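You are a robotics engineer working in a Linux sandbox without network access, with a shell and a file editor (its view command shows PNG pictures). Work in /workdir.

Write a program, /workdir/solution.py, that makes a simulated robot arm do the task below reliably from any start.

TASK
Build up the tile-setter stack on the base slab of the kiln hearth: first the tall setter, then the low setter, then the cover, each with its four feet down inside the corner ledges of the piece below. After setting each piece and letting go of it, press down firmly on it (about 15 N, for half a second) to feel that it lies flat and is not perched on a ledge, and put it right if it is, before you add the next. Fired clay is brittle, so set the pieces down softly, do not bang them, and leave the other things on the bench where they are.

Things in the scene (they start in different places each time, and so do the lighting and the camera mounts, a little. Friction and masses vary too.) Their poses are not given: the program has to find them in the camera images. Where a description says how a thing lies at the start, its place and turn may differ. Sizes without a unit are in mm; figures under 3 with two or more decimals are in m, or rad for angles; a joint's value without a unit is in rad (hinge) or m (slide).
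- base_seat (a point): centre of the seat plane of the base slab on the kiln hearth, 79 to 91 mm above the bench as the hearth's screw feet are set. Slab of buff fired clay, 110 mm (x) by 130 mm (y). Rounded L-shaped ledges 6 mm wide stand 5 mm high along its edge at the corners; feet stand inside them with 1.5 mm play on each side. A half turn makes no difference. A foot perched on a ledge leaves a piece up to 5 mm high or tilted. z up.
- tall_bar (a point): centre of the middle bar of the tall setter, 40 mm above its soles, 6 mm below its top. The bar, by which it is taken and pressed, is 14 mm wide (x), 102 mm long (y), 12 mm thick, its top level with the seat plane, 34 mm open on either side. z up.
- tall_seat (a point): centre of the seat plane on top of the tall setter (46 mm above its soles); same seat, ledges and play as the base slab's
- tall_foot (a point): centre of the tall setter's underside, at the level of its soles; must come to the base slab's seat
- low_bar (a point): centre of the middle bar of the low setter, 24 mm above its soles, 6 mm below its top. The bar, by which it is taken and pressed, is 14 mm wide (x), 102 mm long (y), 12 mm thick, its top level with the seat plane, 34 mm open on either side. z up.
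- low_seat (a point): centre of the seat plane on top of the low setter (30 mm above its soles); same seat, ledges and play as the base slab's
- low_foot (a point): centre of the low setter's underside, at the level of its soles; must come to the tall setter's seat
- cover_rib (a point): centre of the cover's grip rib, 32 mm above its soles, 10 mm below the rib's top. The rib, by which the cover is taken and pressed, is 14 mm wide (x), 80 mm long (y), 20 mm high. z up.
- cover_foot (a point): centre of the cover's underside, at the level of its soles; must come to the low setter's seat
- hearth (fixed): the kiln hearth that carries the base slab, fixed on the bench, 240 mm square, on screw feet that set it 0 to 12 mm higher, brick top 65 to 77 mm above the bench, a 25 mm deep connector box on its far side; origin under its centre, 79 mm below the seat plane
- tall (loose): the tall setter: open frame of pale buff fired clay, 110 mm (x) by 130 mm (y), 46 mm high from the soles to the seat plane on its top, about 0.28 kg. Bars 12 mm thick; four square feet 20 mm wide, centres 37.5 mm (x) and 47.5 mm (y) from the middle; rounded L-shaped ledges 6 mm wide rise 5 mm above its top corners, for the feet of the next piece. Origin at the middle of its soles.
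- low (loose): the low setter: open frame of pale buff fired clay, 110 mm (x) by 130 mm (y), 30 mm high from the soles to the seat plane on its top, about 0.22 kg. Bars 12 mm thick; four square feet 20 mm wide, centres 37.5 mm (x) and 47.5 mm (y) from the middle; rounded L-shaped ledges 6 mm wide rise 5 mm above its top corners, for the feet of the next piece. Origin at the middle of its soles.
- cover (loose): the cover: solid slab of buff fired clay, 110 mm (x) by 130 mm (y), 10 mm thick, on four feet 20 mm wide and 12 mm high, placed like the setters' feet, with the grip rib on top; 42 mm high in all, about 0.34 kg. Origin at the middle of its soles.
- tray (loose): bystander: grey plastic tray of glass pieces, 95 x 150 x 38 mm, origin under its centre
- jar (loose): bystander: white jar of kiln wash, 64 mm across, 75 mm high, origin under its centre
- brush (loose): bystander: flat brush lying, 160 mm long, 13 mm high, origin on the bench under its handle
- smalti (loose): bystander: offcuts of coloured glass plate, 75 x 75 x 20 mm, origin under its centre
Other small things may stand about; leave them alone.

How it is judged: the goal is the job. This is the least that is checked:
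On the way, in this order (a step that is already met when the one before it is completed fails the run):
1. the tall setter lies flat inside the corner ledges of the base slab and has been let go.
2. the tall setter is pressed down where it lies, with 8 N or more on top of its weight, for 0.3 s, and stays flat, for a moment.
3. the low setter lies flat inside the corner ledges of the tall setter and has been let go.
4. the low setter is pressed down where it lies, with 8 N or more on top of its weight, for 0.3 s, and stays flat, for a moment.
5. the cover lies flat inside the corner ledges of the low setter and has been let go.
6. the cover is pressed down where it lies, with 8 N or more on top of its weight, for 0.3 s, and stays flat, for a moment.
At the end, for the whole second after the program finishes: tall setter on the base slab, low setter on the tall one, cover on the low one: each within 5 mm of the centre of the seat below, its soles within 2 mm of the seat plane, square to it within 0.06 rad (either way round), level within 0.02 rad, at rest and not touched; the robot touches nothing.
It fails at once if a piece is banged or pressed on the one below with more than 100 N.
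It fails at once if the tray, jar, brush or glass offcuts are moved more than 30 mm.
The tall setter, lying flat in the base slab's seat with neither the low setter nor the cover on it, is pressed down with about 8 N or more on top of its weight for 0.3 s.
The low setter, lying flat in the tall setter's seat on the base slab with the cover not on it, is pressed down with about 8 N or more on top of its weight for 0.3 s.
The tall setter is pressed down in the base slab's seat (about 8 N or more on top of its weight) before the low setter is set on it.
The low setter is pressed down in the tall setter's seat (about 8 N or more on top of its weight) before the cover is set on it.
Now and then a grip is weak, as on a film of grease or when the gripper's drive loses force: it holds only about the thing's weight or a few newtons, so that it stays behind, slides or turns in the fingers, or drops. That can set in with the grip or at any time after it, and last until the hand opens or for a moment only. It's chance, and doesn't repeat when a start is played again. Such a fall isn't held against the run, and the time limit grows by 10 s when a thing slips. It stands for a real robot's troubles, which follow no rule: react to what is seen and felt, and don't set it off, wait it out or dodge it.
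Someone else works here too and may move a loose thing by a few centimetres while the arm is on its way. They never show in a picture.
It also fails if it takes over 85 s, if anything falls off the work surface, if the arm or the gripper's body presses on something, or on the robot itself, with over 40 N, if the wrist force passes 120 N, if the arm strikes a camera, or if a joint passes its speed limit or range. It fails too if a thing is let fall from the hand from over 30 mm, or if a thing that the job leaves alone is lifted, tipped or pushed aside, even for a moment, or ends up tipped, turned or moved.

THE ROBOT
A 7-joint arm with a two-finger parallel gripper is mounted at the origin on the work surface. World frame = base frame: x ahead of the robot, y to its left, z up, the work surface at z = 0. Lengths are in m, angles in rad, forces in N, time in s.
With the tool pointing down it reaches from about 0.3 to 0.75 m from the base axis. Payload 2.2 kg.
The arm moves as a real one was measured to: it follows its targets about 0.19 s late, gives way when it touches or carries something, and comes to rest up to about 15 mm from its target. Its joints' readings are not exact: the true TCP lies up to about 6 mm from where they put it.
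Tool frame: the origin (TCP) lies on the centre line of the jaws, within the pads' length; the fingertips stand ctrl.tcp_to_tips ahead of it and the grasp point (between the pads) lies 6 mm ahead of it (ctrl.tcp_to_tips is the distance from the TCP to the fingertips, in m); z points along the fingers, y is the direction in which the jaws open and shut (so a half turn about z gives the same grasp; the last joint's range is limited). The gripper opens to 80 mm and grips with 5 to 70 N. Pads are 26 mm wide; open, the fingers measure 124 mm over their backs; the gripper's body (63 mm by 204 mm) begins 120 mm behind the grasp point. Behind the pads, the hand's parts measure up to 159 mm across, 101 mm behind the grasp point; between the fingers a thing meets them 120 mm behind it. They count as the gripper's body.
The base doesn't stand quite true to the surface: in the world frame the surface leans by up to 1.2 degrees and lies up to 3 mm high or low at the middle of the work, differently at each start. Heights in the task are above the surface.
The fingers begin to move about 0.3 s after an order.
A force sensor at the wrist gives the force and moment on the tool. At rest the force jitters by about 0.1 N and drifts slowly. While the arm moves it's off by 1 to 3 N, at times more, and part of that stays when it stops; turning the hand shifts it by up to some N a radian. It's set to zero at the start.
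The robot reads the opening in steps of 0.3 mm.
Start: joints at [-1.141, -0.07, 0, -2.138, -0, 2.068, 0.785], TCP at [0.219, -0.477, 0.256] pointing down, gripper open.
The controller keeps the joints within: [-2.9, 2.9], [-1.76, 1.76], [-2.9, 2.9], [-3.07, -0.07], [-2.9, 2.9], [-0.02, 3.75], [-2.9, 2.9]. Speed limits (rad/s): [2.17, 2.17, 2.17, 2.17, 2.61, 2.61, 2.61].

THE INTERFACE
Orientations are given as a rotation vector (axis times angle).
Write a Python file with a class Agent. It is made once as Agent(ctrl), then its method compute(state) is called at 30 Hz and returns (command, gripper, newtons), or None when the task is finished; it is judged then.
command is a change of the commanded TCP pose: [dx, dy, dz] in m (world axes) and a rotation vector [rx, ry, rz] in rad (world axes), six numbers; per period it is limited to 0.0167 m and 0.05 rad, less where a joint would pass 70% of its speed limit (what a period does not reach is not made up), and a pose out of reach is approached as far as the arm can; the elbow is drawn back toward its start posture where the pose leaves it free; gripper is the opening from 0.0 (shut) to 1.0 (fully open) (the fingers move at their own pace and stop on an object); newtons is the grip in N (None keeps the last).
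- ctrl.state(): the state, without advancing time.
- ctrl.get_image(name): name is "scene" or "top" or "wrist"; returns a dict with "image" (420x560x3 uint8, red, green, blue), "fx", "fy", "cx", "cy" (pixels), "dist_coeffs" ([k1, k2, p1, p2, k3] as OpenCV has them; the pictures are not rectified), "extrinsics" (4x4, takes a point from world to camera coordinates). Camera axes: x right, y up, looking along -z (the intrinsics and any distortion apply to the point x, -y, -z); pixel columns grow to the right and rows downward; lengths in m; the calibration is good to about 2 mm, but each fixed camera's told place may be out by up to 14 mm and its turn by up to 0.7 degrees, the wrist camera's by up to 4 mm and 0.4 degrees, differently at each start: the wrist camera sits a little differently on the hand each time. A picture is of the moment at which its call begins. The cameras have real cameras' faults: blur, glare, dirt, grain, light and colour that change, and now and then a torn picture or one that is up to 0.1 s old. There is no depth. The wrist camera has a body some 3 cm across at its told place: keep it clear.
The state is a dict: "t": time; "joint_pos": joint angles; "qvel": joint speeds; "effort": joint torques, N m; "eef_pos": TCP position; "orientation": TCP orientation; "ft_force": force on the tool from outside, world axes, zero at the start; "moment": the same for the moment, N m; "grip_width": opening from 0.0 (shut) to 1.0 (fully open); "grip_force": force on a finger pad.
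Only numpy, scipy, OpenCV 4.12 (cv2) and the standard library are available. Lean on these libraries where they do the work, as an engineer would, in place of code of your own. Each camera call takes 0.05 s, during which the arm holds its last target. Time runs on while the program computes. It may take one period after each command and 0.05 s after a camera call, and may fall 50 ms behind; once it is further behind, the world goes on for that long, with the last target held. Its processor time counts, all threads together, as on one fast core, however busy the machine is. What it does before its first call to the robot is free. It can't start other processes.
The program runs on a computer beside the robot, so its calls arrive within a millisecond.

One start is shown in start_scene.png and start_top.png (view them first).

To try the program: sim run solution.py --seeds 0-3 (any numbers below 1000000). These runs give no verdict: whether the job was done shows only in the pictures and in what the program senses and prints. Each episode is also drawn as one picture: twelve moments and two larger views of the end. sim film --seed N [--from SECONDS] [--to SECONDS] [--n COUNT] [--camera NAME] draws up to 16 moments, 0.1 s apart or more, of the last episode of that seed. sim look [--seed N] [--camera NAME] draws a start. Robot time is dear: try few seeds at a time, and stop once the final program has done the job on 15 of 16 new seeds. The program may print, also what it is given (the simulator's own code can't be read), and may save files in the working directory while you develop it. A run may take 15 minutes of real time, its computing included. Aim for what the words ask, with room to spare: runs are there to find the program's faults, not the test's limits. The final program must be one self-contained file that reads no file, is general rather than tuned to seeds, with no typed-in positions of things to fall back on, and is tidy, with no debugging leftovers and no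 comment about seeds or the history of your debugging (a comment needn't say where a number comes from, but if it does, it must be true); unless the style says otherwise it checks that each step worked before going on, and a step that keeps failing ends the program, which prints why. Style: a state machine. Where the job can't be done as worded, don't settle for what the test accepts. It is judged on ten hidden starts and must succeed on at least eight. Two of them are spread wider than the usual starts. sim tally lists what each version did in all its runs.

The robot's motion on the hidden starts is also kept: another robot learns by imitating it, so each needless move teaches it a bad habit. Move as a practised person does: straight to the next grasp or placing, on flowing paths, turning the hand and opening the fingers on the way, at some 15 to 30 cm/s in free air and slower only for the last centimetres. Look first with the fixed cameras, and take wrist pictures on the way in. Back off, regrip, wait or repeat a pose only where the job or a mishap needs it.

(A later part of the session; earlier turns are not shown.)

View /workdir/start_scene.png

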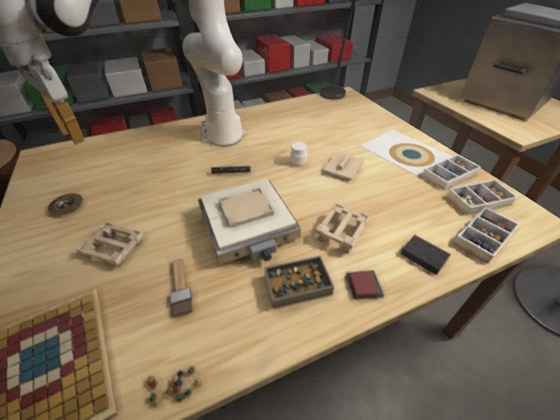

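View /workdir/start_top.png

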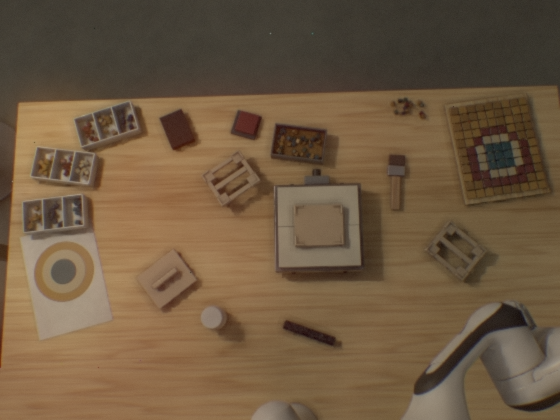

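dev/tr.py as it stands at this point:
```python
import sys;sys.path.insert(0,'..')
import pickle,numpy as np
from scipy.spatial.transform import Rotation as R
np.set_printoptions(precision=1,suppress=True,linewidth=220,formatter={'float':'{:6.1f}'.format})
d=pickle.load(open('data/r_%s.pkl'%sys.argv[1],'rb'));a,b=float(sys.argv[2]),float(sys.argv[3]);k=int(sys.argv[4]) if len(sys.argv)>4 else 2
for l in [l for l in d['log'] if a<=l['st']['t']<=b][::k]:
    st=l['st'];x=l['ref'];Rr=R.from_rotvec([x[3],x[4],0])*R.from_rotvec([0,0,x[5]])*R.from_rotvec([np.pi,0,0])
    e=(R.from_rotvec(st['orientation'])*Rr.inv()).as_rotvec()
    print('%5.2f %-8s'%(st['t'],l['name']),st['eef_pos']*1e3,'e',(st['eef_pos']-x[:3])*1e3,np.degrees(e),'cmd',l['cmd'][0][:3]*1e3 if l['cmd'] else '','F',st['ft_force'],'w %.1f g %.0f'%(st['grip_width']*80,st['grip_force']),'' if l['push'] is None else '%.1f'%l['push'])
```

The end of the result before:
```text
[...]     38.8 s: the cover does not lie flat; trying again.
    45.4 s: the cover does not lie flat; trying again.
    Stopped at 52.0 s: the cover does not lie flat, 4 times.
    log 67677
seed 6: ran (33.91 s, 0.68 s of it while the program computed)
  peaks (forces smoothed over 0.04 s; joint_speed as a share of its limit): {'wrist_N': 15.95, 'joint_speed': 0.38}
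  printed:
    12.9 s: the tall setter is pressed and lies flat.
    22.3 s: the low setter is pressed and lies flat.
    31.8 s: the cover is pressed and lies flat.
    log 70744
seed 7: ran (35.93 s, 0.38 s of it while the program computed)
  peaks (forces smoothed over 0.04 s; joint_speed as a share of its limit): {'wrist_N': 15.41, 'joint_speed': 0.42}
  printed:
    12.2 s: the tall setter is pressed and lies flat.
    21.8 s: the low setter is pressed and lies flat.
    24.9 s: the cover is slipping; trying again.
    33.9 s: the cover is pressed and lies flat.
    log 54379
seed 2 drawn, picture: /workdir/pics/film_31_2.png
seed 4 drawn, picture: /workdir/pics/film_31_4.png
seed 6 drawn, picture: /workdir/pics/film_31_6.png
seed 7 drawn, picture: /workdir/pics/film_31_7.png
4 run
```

```bash
cd /workdir/dev; ls -la data/r_*; for k in 37168 70744 54379; do echo $k; grep -E "LIE|TOUCH|sup seen" data/r_$k.txt; done; python3 tr.py 54379 24.3 27.4
```

View /workdir/pics/film_31_4.png

```text
-rw-r--r-- 1 agent agent 40515807 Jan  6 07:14 data/r_33458.pkl
-rw-r--r-- 1 agent agent     6700 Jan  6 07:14 data/r_33458.txt
-rw-r--r-- 1 agent agent 38661878 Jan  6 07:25 data/r_37168.pkl
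-rw-r--r-- 1 agent agent     7232 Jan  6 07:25 data/r_37168.txt
-rw-r--r-- 1 agent agent 47975437 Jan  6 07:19 data/r_40546.pkl
-rw-r--r-- 1 agent agent     8134 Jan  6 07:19 data/r_40546.txt
-rw-r--r-- 1 agent agent 46291557 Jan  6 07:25 data/r_54379.pkl
-rw-r--r-- 1 agent agent     8302 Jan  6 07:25 data/r_54379.txt
-rw-r--r-- 1 agent agent 39648803 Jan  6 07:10 data/r_658.pkl
-rw-r--r-- 1 agent agent     6797 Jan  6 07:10 data/r_658.txt
-rw-r--r-- 1 agent agent 67108864 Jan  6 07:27 data/r_67677.pkl
-rw-r--r-- 1 agent agent     6155 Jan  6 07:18 data/r_67677.txt
-rw-r--r-- 1 agent agent 43409722 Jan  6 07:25 data/r_70744.pkl
-rw-r--r-- 1 agent agent     8309 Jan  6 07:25 data/r_70744.txt
-rw-r--r-- 1 agent agent 47978974 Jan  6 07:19 data/r_91198.pkl
-rw-r--r-- 1 agent agent     7796 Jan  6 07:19 data/r_91198.txt
37168
9.18   TOUCH set_down True tips -25.91 [-2.75  0.06  7.97  0.    0.71  0.  ]
9.33   LIE set_down [ 1.31 -0.65 -0.71 -0.17 -0.18 -0.05] sup 0.83 tips -25.58 F [-0.22  0.21 -1.04 -0.13 -0.01  0.01]
11.27   TOUCH press True tips -1.88 [-2.02  0.48  6.87  0.12  0.65  0.01]
12.12   LIE press [ 1.32 -0.38 -0.04 -0.01 -0.02 -0.14] sup 0.67 tips -1.69 F [ 0.25  0.06 15.61 -0.09 -0.04 -0.  ]
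12.12    sup seen/resting 0.67 0.67 rest [ 1.31 -0.36 -0.01 -0.   -0.   -0.14]
18.12   TOUCH set_down True tips -24.34 [-1.43  0.33  5.4   0.03  0.52  0.01]
18.30   LIE set_down [ 0.58 -0.32 -0.35 -0.15 -0.17 -0.02] sup 0.81 tips -24.12 F [-0.91  0.35  2.05 -0.13  0.29  0.01]
20.20   TOUCH press True tips -1.04 [-0.98  0.51  4.64  0.05  0.31 -0.  ]
21.05   LIE press [ 1.16  0.08 -0.31  0.01 -0.16  0.05] sup 0.67 tips -1.74 F [ 0.01  0.09 15.43 -0.15 -0.01  0.  ]
21.05    sup seen/resting 0.68 0.67 rest [ 1.12  0.09 -0.05 -0.   -0.01  0.01]
26.95   TOUCH set_down True tips -18.72 [-0.75  0.43  2.67 -0.05  0.13 -0.01]
27.10   LIE set_down [ 0.79  0.46 -0.42  0.06 -0.14 -0.  ] sup 0.81 tips -18.63 F [-0.23  0.32 -1.06 -0.21  0.09 -0.01]
28.97   TOUCH press True tips -0.96 [-1.46  0.2   4.44  0.02  0.34  0.01]
29.82   LIE press [ 1.04  0.34 -0.07 -0.04 -0.29 -0.1 ] sup 0.71 tips -1.34 F [-0.65 -0.01 15.53 -0.14  0.12  0.  ]
29.82    sup seen/resting 0.72 0.71 rest [ 0.99  0.38 -0.03 -0.   -0.01 -0.1 ]
70744
9.88   TOUCH set_down True tips -25.19 [-4.43  0.52 13.86 -0.04  1.29  0.  ]
10.03   LIE set_down [ 0.99 -0.25 -0.87 -0.05 -0.09  0.07] sup 0.77 tips -24.85 F [-0.68 -0.61  0.09 -0.29  0.05 -0.01]
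11.93   TOUCH press True tips -0.90 [-2.07  0.06  6.98  0.04  0.69  0.01]
12.78   LIE press [ 1.63  0.1  -0.87  0.03 -0.36 -0.03] sup 0.60 tips -1.25 F [-0.37 -1.05 16.03 -0.23  0.02 -0.03]
12.78    sup seen/resting 0.63 0.60 rest [ 1.35  0.15 -0.03 -0.   -0.   -0.12]
19.16   TOUCH set_down True tips -22.69 [-2.26 -0.15  8.88 -0.15  0.95  0.02]
19.34   LIE set_down [ 0.41 -0.01 -0.15 -0.01 -0.03 -0.16] sup 0.73 tips -22.65 F [-0.54 -0.32  0.98 -0.21  0.26 -0.02]
21.24   TOUCH press True tips -0.71 [-1.7   0.6   7.03  0.09  0.7   0.01]
22.09   LIE press [ 0.64  0.2  -0.11 -0.05  0.21 -0.14] sup 0.64 tips -1.02 F [-0.6  -0.74 15.87 -0.18  0.09 -0.02]
22.09    sup seen/resting 0.63 0.64 rest [ 0.8   0.26 -0.   -0.    0.01 -0.21]
28.81   TOUCH set_down True tips -17.34 [-0.62 -0.2   3.22  0.01  0.29  0.01]
28.96   LIE set_down [ 0.64  0.81 -0.78  0.15 -0.01  0.07] sup 0.77 tips -17.65 F [-1.1  -0.47  0.14 -0.09  0.34 -0.02]
30.82   TOUCH press True tips -0.55 [-1.76  0.56  7.15  0.14  0.72  0.  ]
31.68   LIE press [ 0.75  0.69 -0.38 -0.23  0.11 -0.06] sup 0.74 tips -0.78 F [-1.24 -0.16 16.03 -0.08  0.26 -0.03]
31.68    sup seen/resting 0.75 0.74 rest [ 0.79  0.77 -0.05 -0.01 -0.   -0.08]
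54379
9.08   TOUCH set_down True tips -24.44 [-1.85  0.07  5.04 -0.04  0.58  0.02]
9.23   LIE set_down [-0.77  0.58 -0.16  0.24  0.19  0.01] sup 0.80 tips -24.32 F [-0.88  0.48  1.73  0.13  0.27  0.  ]
11.13   TOUCH press True tips -0.88 [-2.24 -0.    7.24  0.11  0.69  0.01]
11.98   LIE press [-1.06  0.09 -0.44 -0.05 -0.17 -0.01] sup 0.70 tips -1.41 F [ 0.84 -0.44 15.35  0.06 -0.2  -0.01]
11.98    sup seen/resting 0.69 0.70 rest [-1.09  0.18 -0.03 -0.   -0.01 -0.04]
18.70   TOUCH set_down True tips -26.11 [-4.89  0.04 15.07  0.13  1.29  0.02]
18.85   LIE set_down [-0.51  0.25 -1.04  0.09  0.09 -0.16] sup 0.76 tips -26.14 F [ 0.08 -0.04 -0.16  0.06 -0.    0.  ]
20.75   TOUCH press True tips -1.12 [-0.79  0.25  4.16  0.09  0.24  0.  ]
21.60   LIE press [-0.85 -0.05 -0.33 -0.1  -0.36 -0.31] sup 0.70 tips -1.35 F [ 0.1  -0.19 15.4   0.1  -0.14 -0.01]
21.60    sup seen/resting 0.69 0.70 rest [-0.86  0.06 -0.02  0.   -0.01 -0.28]
30.77   TOUCH set_down True tips -17.58 [-0.97  0.06  2.82  0.02  0.19  0.  ]
30.92   LIE set_down [-0.43 -0.68 -0.78 -0.04  0.11  0.01] sup 0.76 tips -17.64 F [-0.25 -0.42 -1.01 -0.12  0.02  0.02]
32.82   TOUCH press True tips -0.64 [-1.09 -0.36  3.92  0.01  0.37  0.01]
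33.70   LIE press [-0.36 -0.19 -1.27  0.34 -0.14  0.02] sup 0.59 tips -2.54 F [ 0.55 -0.42 15.07 -0.02 -0.16  0.  ]
33.70    sup seen/resting 0.66 0.59 rest [-0.46 -0.32 -0.06 -0.    0.   -0.09]
24.32 grip     [ 408.5 -332.1   47.1] e [  -0.5   -1.1   -1.0] [  -0.1    0.2    0.0] cmd [   1.4    1.0    0.0] F [  -0.2   -0.1    0.5] w 32.1 g 0 
24.38 grip     [ 408.5 -332.1   47.2] e [  -0.4   -1.1   -0.9] [  -0.1    0.2    0.0] cmd [  -2.4   -2.2    0.5] F [  -0.0   -0.6    0.2] w 32.1 g 0 
24.45 grip     [ 408.9 -331.5   47.1] e [  -0.1   -0.5   -1.1] [  -0.1    0.2    0.1] cmd [   0.1   -0.6    0.2] F [  -0.5   -0.3    0.1] w 32.1 g 0 
24.52 grip     [ 409.1 -331.1   46.9] e [   0.2   -0.1   -1.2] [   0.0    0.1    0.1] cmd [  -0.0    0.6    0.0] F [   0.0   -0.3   -0.1] w 28.6 g 0 
24.58 grip     [ 409.0 -331.3   47.0] e [   0.1   -0.3   -1.2] [   0.0    0.1    0.0] cmd [   0.1   -0.1    0.0] F [  -0.2   -0.2   -0.2] w 22.9 g 0 
24.65 grip     [ 409.0 -331.6   47.2] e [   0.0   -0.5   -0.9] [   0.0    0.1   -0.0] cmd [  -0.1   -0.1   -0.1] F [  -0.3   -0.2    0.2] w 16.5 g 0 
24.72 grip     [ 409.1 -331.4   47.3] e [   0.2   -0.4   -0.8] [   0.1    0.0   -0.0] cmd [  -0.8    0.6    0.3] F [  -0.3   -1.1   -0.6] w 11.8 g 45 
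24.78 carry    [ 409.1 -331.5   47.3] e [   0.1   -0.4   -0.8] [   0.1   -0.0   -0.1] cmd [  -0.8    1.0    1.3] F [  -0.3   -0.5   -0.1] w 11.8 g 45 
24.85 carry    [ 409.1 -331.5   47.3] e [   0.2   -0.4   -0.8] [   0.1   -0.1   -0.1] cmd [   0.1    0.1    3.9] F [  -0.5   -0.4    0.1] w 11.8 g 45 
24.92 put_back [ 409.1 -331.5   47.4] e [   0.2   -0.5    2.6] [   0.2   -0.1   -0.0] cmd [   0.4    0.6    0.7] F [  -0.1   -0.7   -1.5] w 11.8 g 22 
24.98 put_back [ 409.2 -331.6   48.0] e [   0.3   -0.5   -0.5] [   0.1   -0.1    0.0] cmd [  -0.1   -0.5    1.2] F [  -0.5   -0.2   -2.2] w 12.1 g 18 
25.05 put_back [ 409.4 -331.6   50.0] e [   0.5   -0.6   -2.4] [   0.1   -0.1    0.1] cmd [  -0.0    0.1    0.1] F [  -1.2   -0.5   -2.4] w 11.8 g 18 
25.12 put_back [ 409.8 -331.6   53.3] e [   0.9   -0.6   -2.8] [  -0.0   -0.1    0.1] cmd [  -0.3   -0.2   -0.3] F [  -0.8   -0.0   -1.8] w 11.4 g 18 
25.18 put_back [ 410.2 -331.5   56.9] e [   1.3   -0.5   -2.0] [   0.0   -0.2    0.1] cmd [  -0.1    0.0   -0.3] F [  -0.9    0.1   -1.7] w 11.1 g 18 
25.25 put_back [ 410.4 -331.5   59.8] e [   1.5   -0.5   -0.6] [   0.0   -0.3    0.1] cmd [   0.5   -0.2   -0.3] F [  -0.6    0.1   -0.5] w 9.9 g 18 
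25.37 put_back [ 410.4 -332.0   62.9] e [   1.5   -1.0    2.1] [  -0.0   -0.4    0.1] cmd [  -1.8    1.0   -4.5] F [  -0.0   -0.6    6.6] w 3.8 g 3 
25.43 put_back [ 411.5 -332.9   65.7] e [   2.5   -1.8    4.7] [  -0.2   -0.6    0.0] cmd [  -0.4    0.0    0.1] F [   0.3   -0.8    0.9] w 1.0 g 0 
25.50 put_back [ 411.7 -332.6   66.0] e [   2.7   -1.6    4.8] [  -0.2   -0.6    0.0] cmd [   0.6   -0.7    0.5] F [  -0.0   -0.2    0.2] w 0.3 g 0 
25.57 put_back [ 411.0 -331.8   64.8] e [   2.1   -0.7    3.5] [  -0.1   -0.4    0.1] cmd [  -0.1   -0.0    0.2] F [  -0.0   -0.2    0.2] w 0.3 g 0 
25.63 put_back [ 410.7 -331.5   64.1] e [   1.8   -0.4    2.7] [  -0.1   -0.3    0.1] cmd [  -0.2    0.2   -1.4] F [   0.8   -1.0    2.1] w 0.3 g 1 
25.70 put_back [ 410.7 -331.6   64.1] e [   1.8   -0.4    2.6] [  -0.1   -0.3    0.0] cmd [   0.1   -0.1   -0.3] F [   0.8   -0.7    2.7] w 1.6 g 1 
25.77 put_back [ 410.6 -331.7   64.1] e [   1.6   -0.5    2.6] [  -0.1   -0.3    0.0] cmd [  -0.2    0.0   -0.3] F [   0.1   -0.2    2.9] w 6.7 g 1 
25.83 put_back [ 410.5 -331.7   64.0] e [   1.5   -0.6    2.5] [  -0.1   -0.3    0.0] cmd [   0.3   -0.2   -0.1] F [  -0.5   -0.4    1.0] w 12.7 g 0 
25.90 reach    [ 410.0 -331.6   63.5] e [   1.0   -0.5    0.0] [  -0.1   -0.2    0.0] cmd [  -2.8    2.8   15.0] F [  -0.0   -0.0   -0.2] w 19.4 g 0 
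26.02 reach    [ 409.1 -331.2   62.2] e [   0.2   -0.0   -1.3] [  -0.0   -0.1    0.0] cmd [   0.0   -0.4    5.6] F [   0.1   -0.2   -0.5] w 25.4 g 0 
26.08 reach    [ 408.7 -330.9   62.3] e [  -0.3    0.3   -2.3] [   0.0    0.0    0.0] cmd [   1.1   -0.9    3.8] F [   0.2   -0.5   -0.8] w 25.8 g 0 
26.15 reach    [ 407.7 -330.1   64.8] e [  -1.3    1.2   -4.1] [   0.2    0.3    0.1] cmd [  -1.3    0.2   -4.3] F [  -0.1   -0.3   -1.2] w 26.1 g 0 
26.27 reach    [ 408.9 -330.6   76.2] e [  -0.7    1.1   -5.8] [   0.2    0.2    0.1] cmd [   0.6    0.3   -3.2] F [  -0.5   -0.4   -0.2] w 26.4 g 0 
26.33 reach    [ 409.8 -331.2   82.8] e [  -0.0    0.6   -4.3] [   0.1   -0.0    0.1] cmd [   1.2    0.0   -2.9] F [  -0.4    0.5    1.8] w 30.2 g 0 
26.45 reach    [ 410.0 -331.7   86.0] e [   0.1    0.2    0.2] [   0.0   -0.2    0.0] cmd [  -0.4    0.2   -2.7] F [  -0.4    0.2    0.3] w 31.8 g 0 
26.52 reach    [ 409.4 -331.1   83.4] e [  -0.7    0.7    2.1] [   0.2   -0.0   -0.0] cmd [   0.1    0.6   -2.3] F [   0.0   -0.1   -0.0] w 31.8 g 0 
26.58 reach    [ 409.3 -331.0   79.2] e [  -0.9    0.8    3.1] [   0.2    0.1    0.0] cmd [   0.5   -0.1   -4.8] F [   0.1   -0.5    0.8] w 32.1 g 0 
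26.70 reach    [ 409.4 -330.8   69.5] e [  -1.0    0.7    2.1] [   0.1    0.2    0.1] cmd [   0.9   -0.5   -2.0] F [  -0.3   -0.3    0.1] w 32.1 g 0 
26.77 reach    [ 409.0 -330.3   63.9] e [  -1.5    1.0    1.3] [   0.1    0.3    0.1] cmd [  -0.4    0.3   -1.1] F [  -0.4    0.0   -0.3] w 32.1 g 0 
26.83 reach    [ 409.0 -330.3   58.8] e [  -1.6    0.9    0.7] [   0.1    0.3    0.1] cmd [  -0.1   -0.1   -0.2] F [  -0.4    0.2   -0.2] w 32.1 g 0 
26.90 reach    [ 409.1 -330.5   54.1] e [  -1.5    0.5    0.4] [   0.0    0.3    0.1] cmd [   0.0   -0.4    0.3] F [   0.3   -0.4    0.3] w 32.1 g 0 
26.97 reach    [ 408.9 -330.4   50.3] e [  -1.7    0.4   -0.1] [   0.0    0.3    0.1] cmd [   0.5   -0.0   -0.0] F [  -0.3   -0.8   -0.9] w 32.1 g 0 
27.03 grip     [ 408.8 -330.4   47.9] e [  -1.8    0.4   -0.7] [   0.0    0.4    0.1] cmd [  -0.7    1.3    1.6] F [  -0.0   -0.1   -0.8] w 32.1 g 0 
27.10 grip     [ 409.0 -330.5   46.7] e [  -1.6    0.3   -1.2] [  -0.0    0.3    0.1] cmd [  -1.1    0.3    0.9] F [  -0.2   -0.5   -0.3] w 32.1 g 0 
27.17 grip     [ 409.3 -330.5   46.6] e [  -1.3    0.2   -1.2] [  -0.0    0.3    0.1] cmd [   0.3   -0.5    0.1] F [   0.0   -0.4    0.5] w 32.1 g 0 
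27.23 grip     [ 409.3 -330.5   46.6] e [  -1.3    0.2   -1.2] [  -0.0    0.3    0.1] cmd [   0.8    1.1   -0.2] F [   0.2   -0.1    0.1] w 32.1 g 0 
27.30 grip     [ 409.3 -330.6   46.6] e [  -1.3    0.2   -1.2] [  -0.0    0.3    0.1] cmd [  -2.1   -1.8    0.0] F [  -0.1   -0.3   -0.1] w 32.1 g 0 
27.37 grip     [ 409.5 -330.3   46.6] e [  -1.1    0.5   -1.3] [   0.0    0.3    0.1] cmd [  -0.2   -0.0    0.2] F [   0.0   -0.3   -0.1] w 28.6 g 0
```

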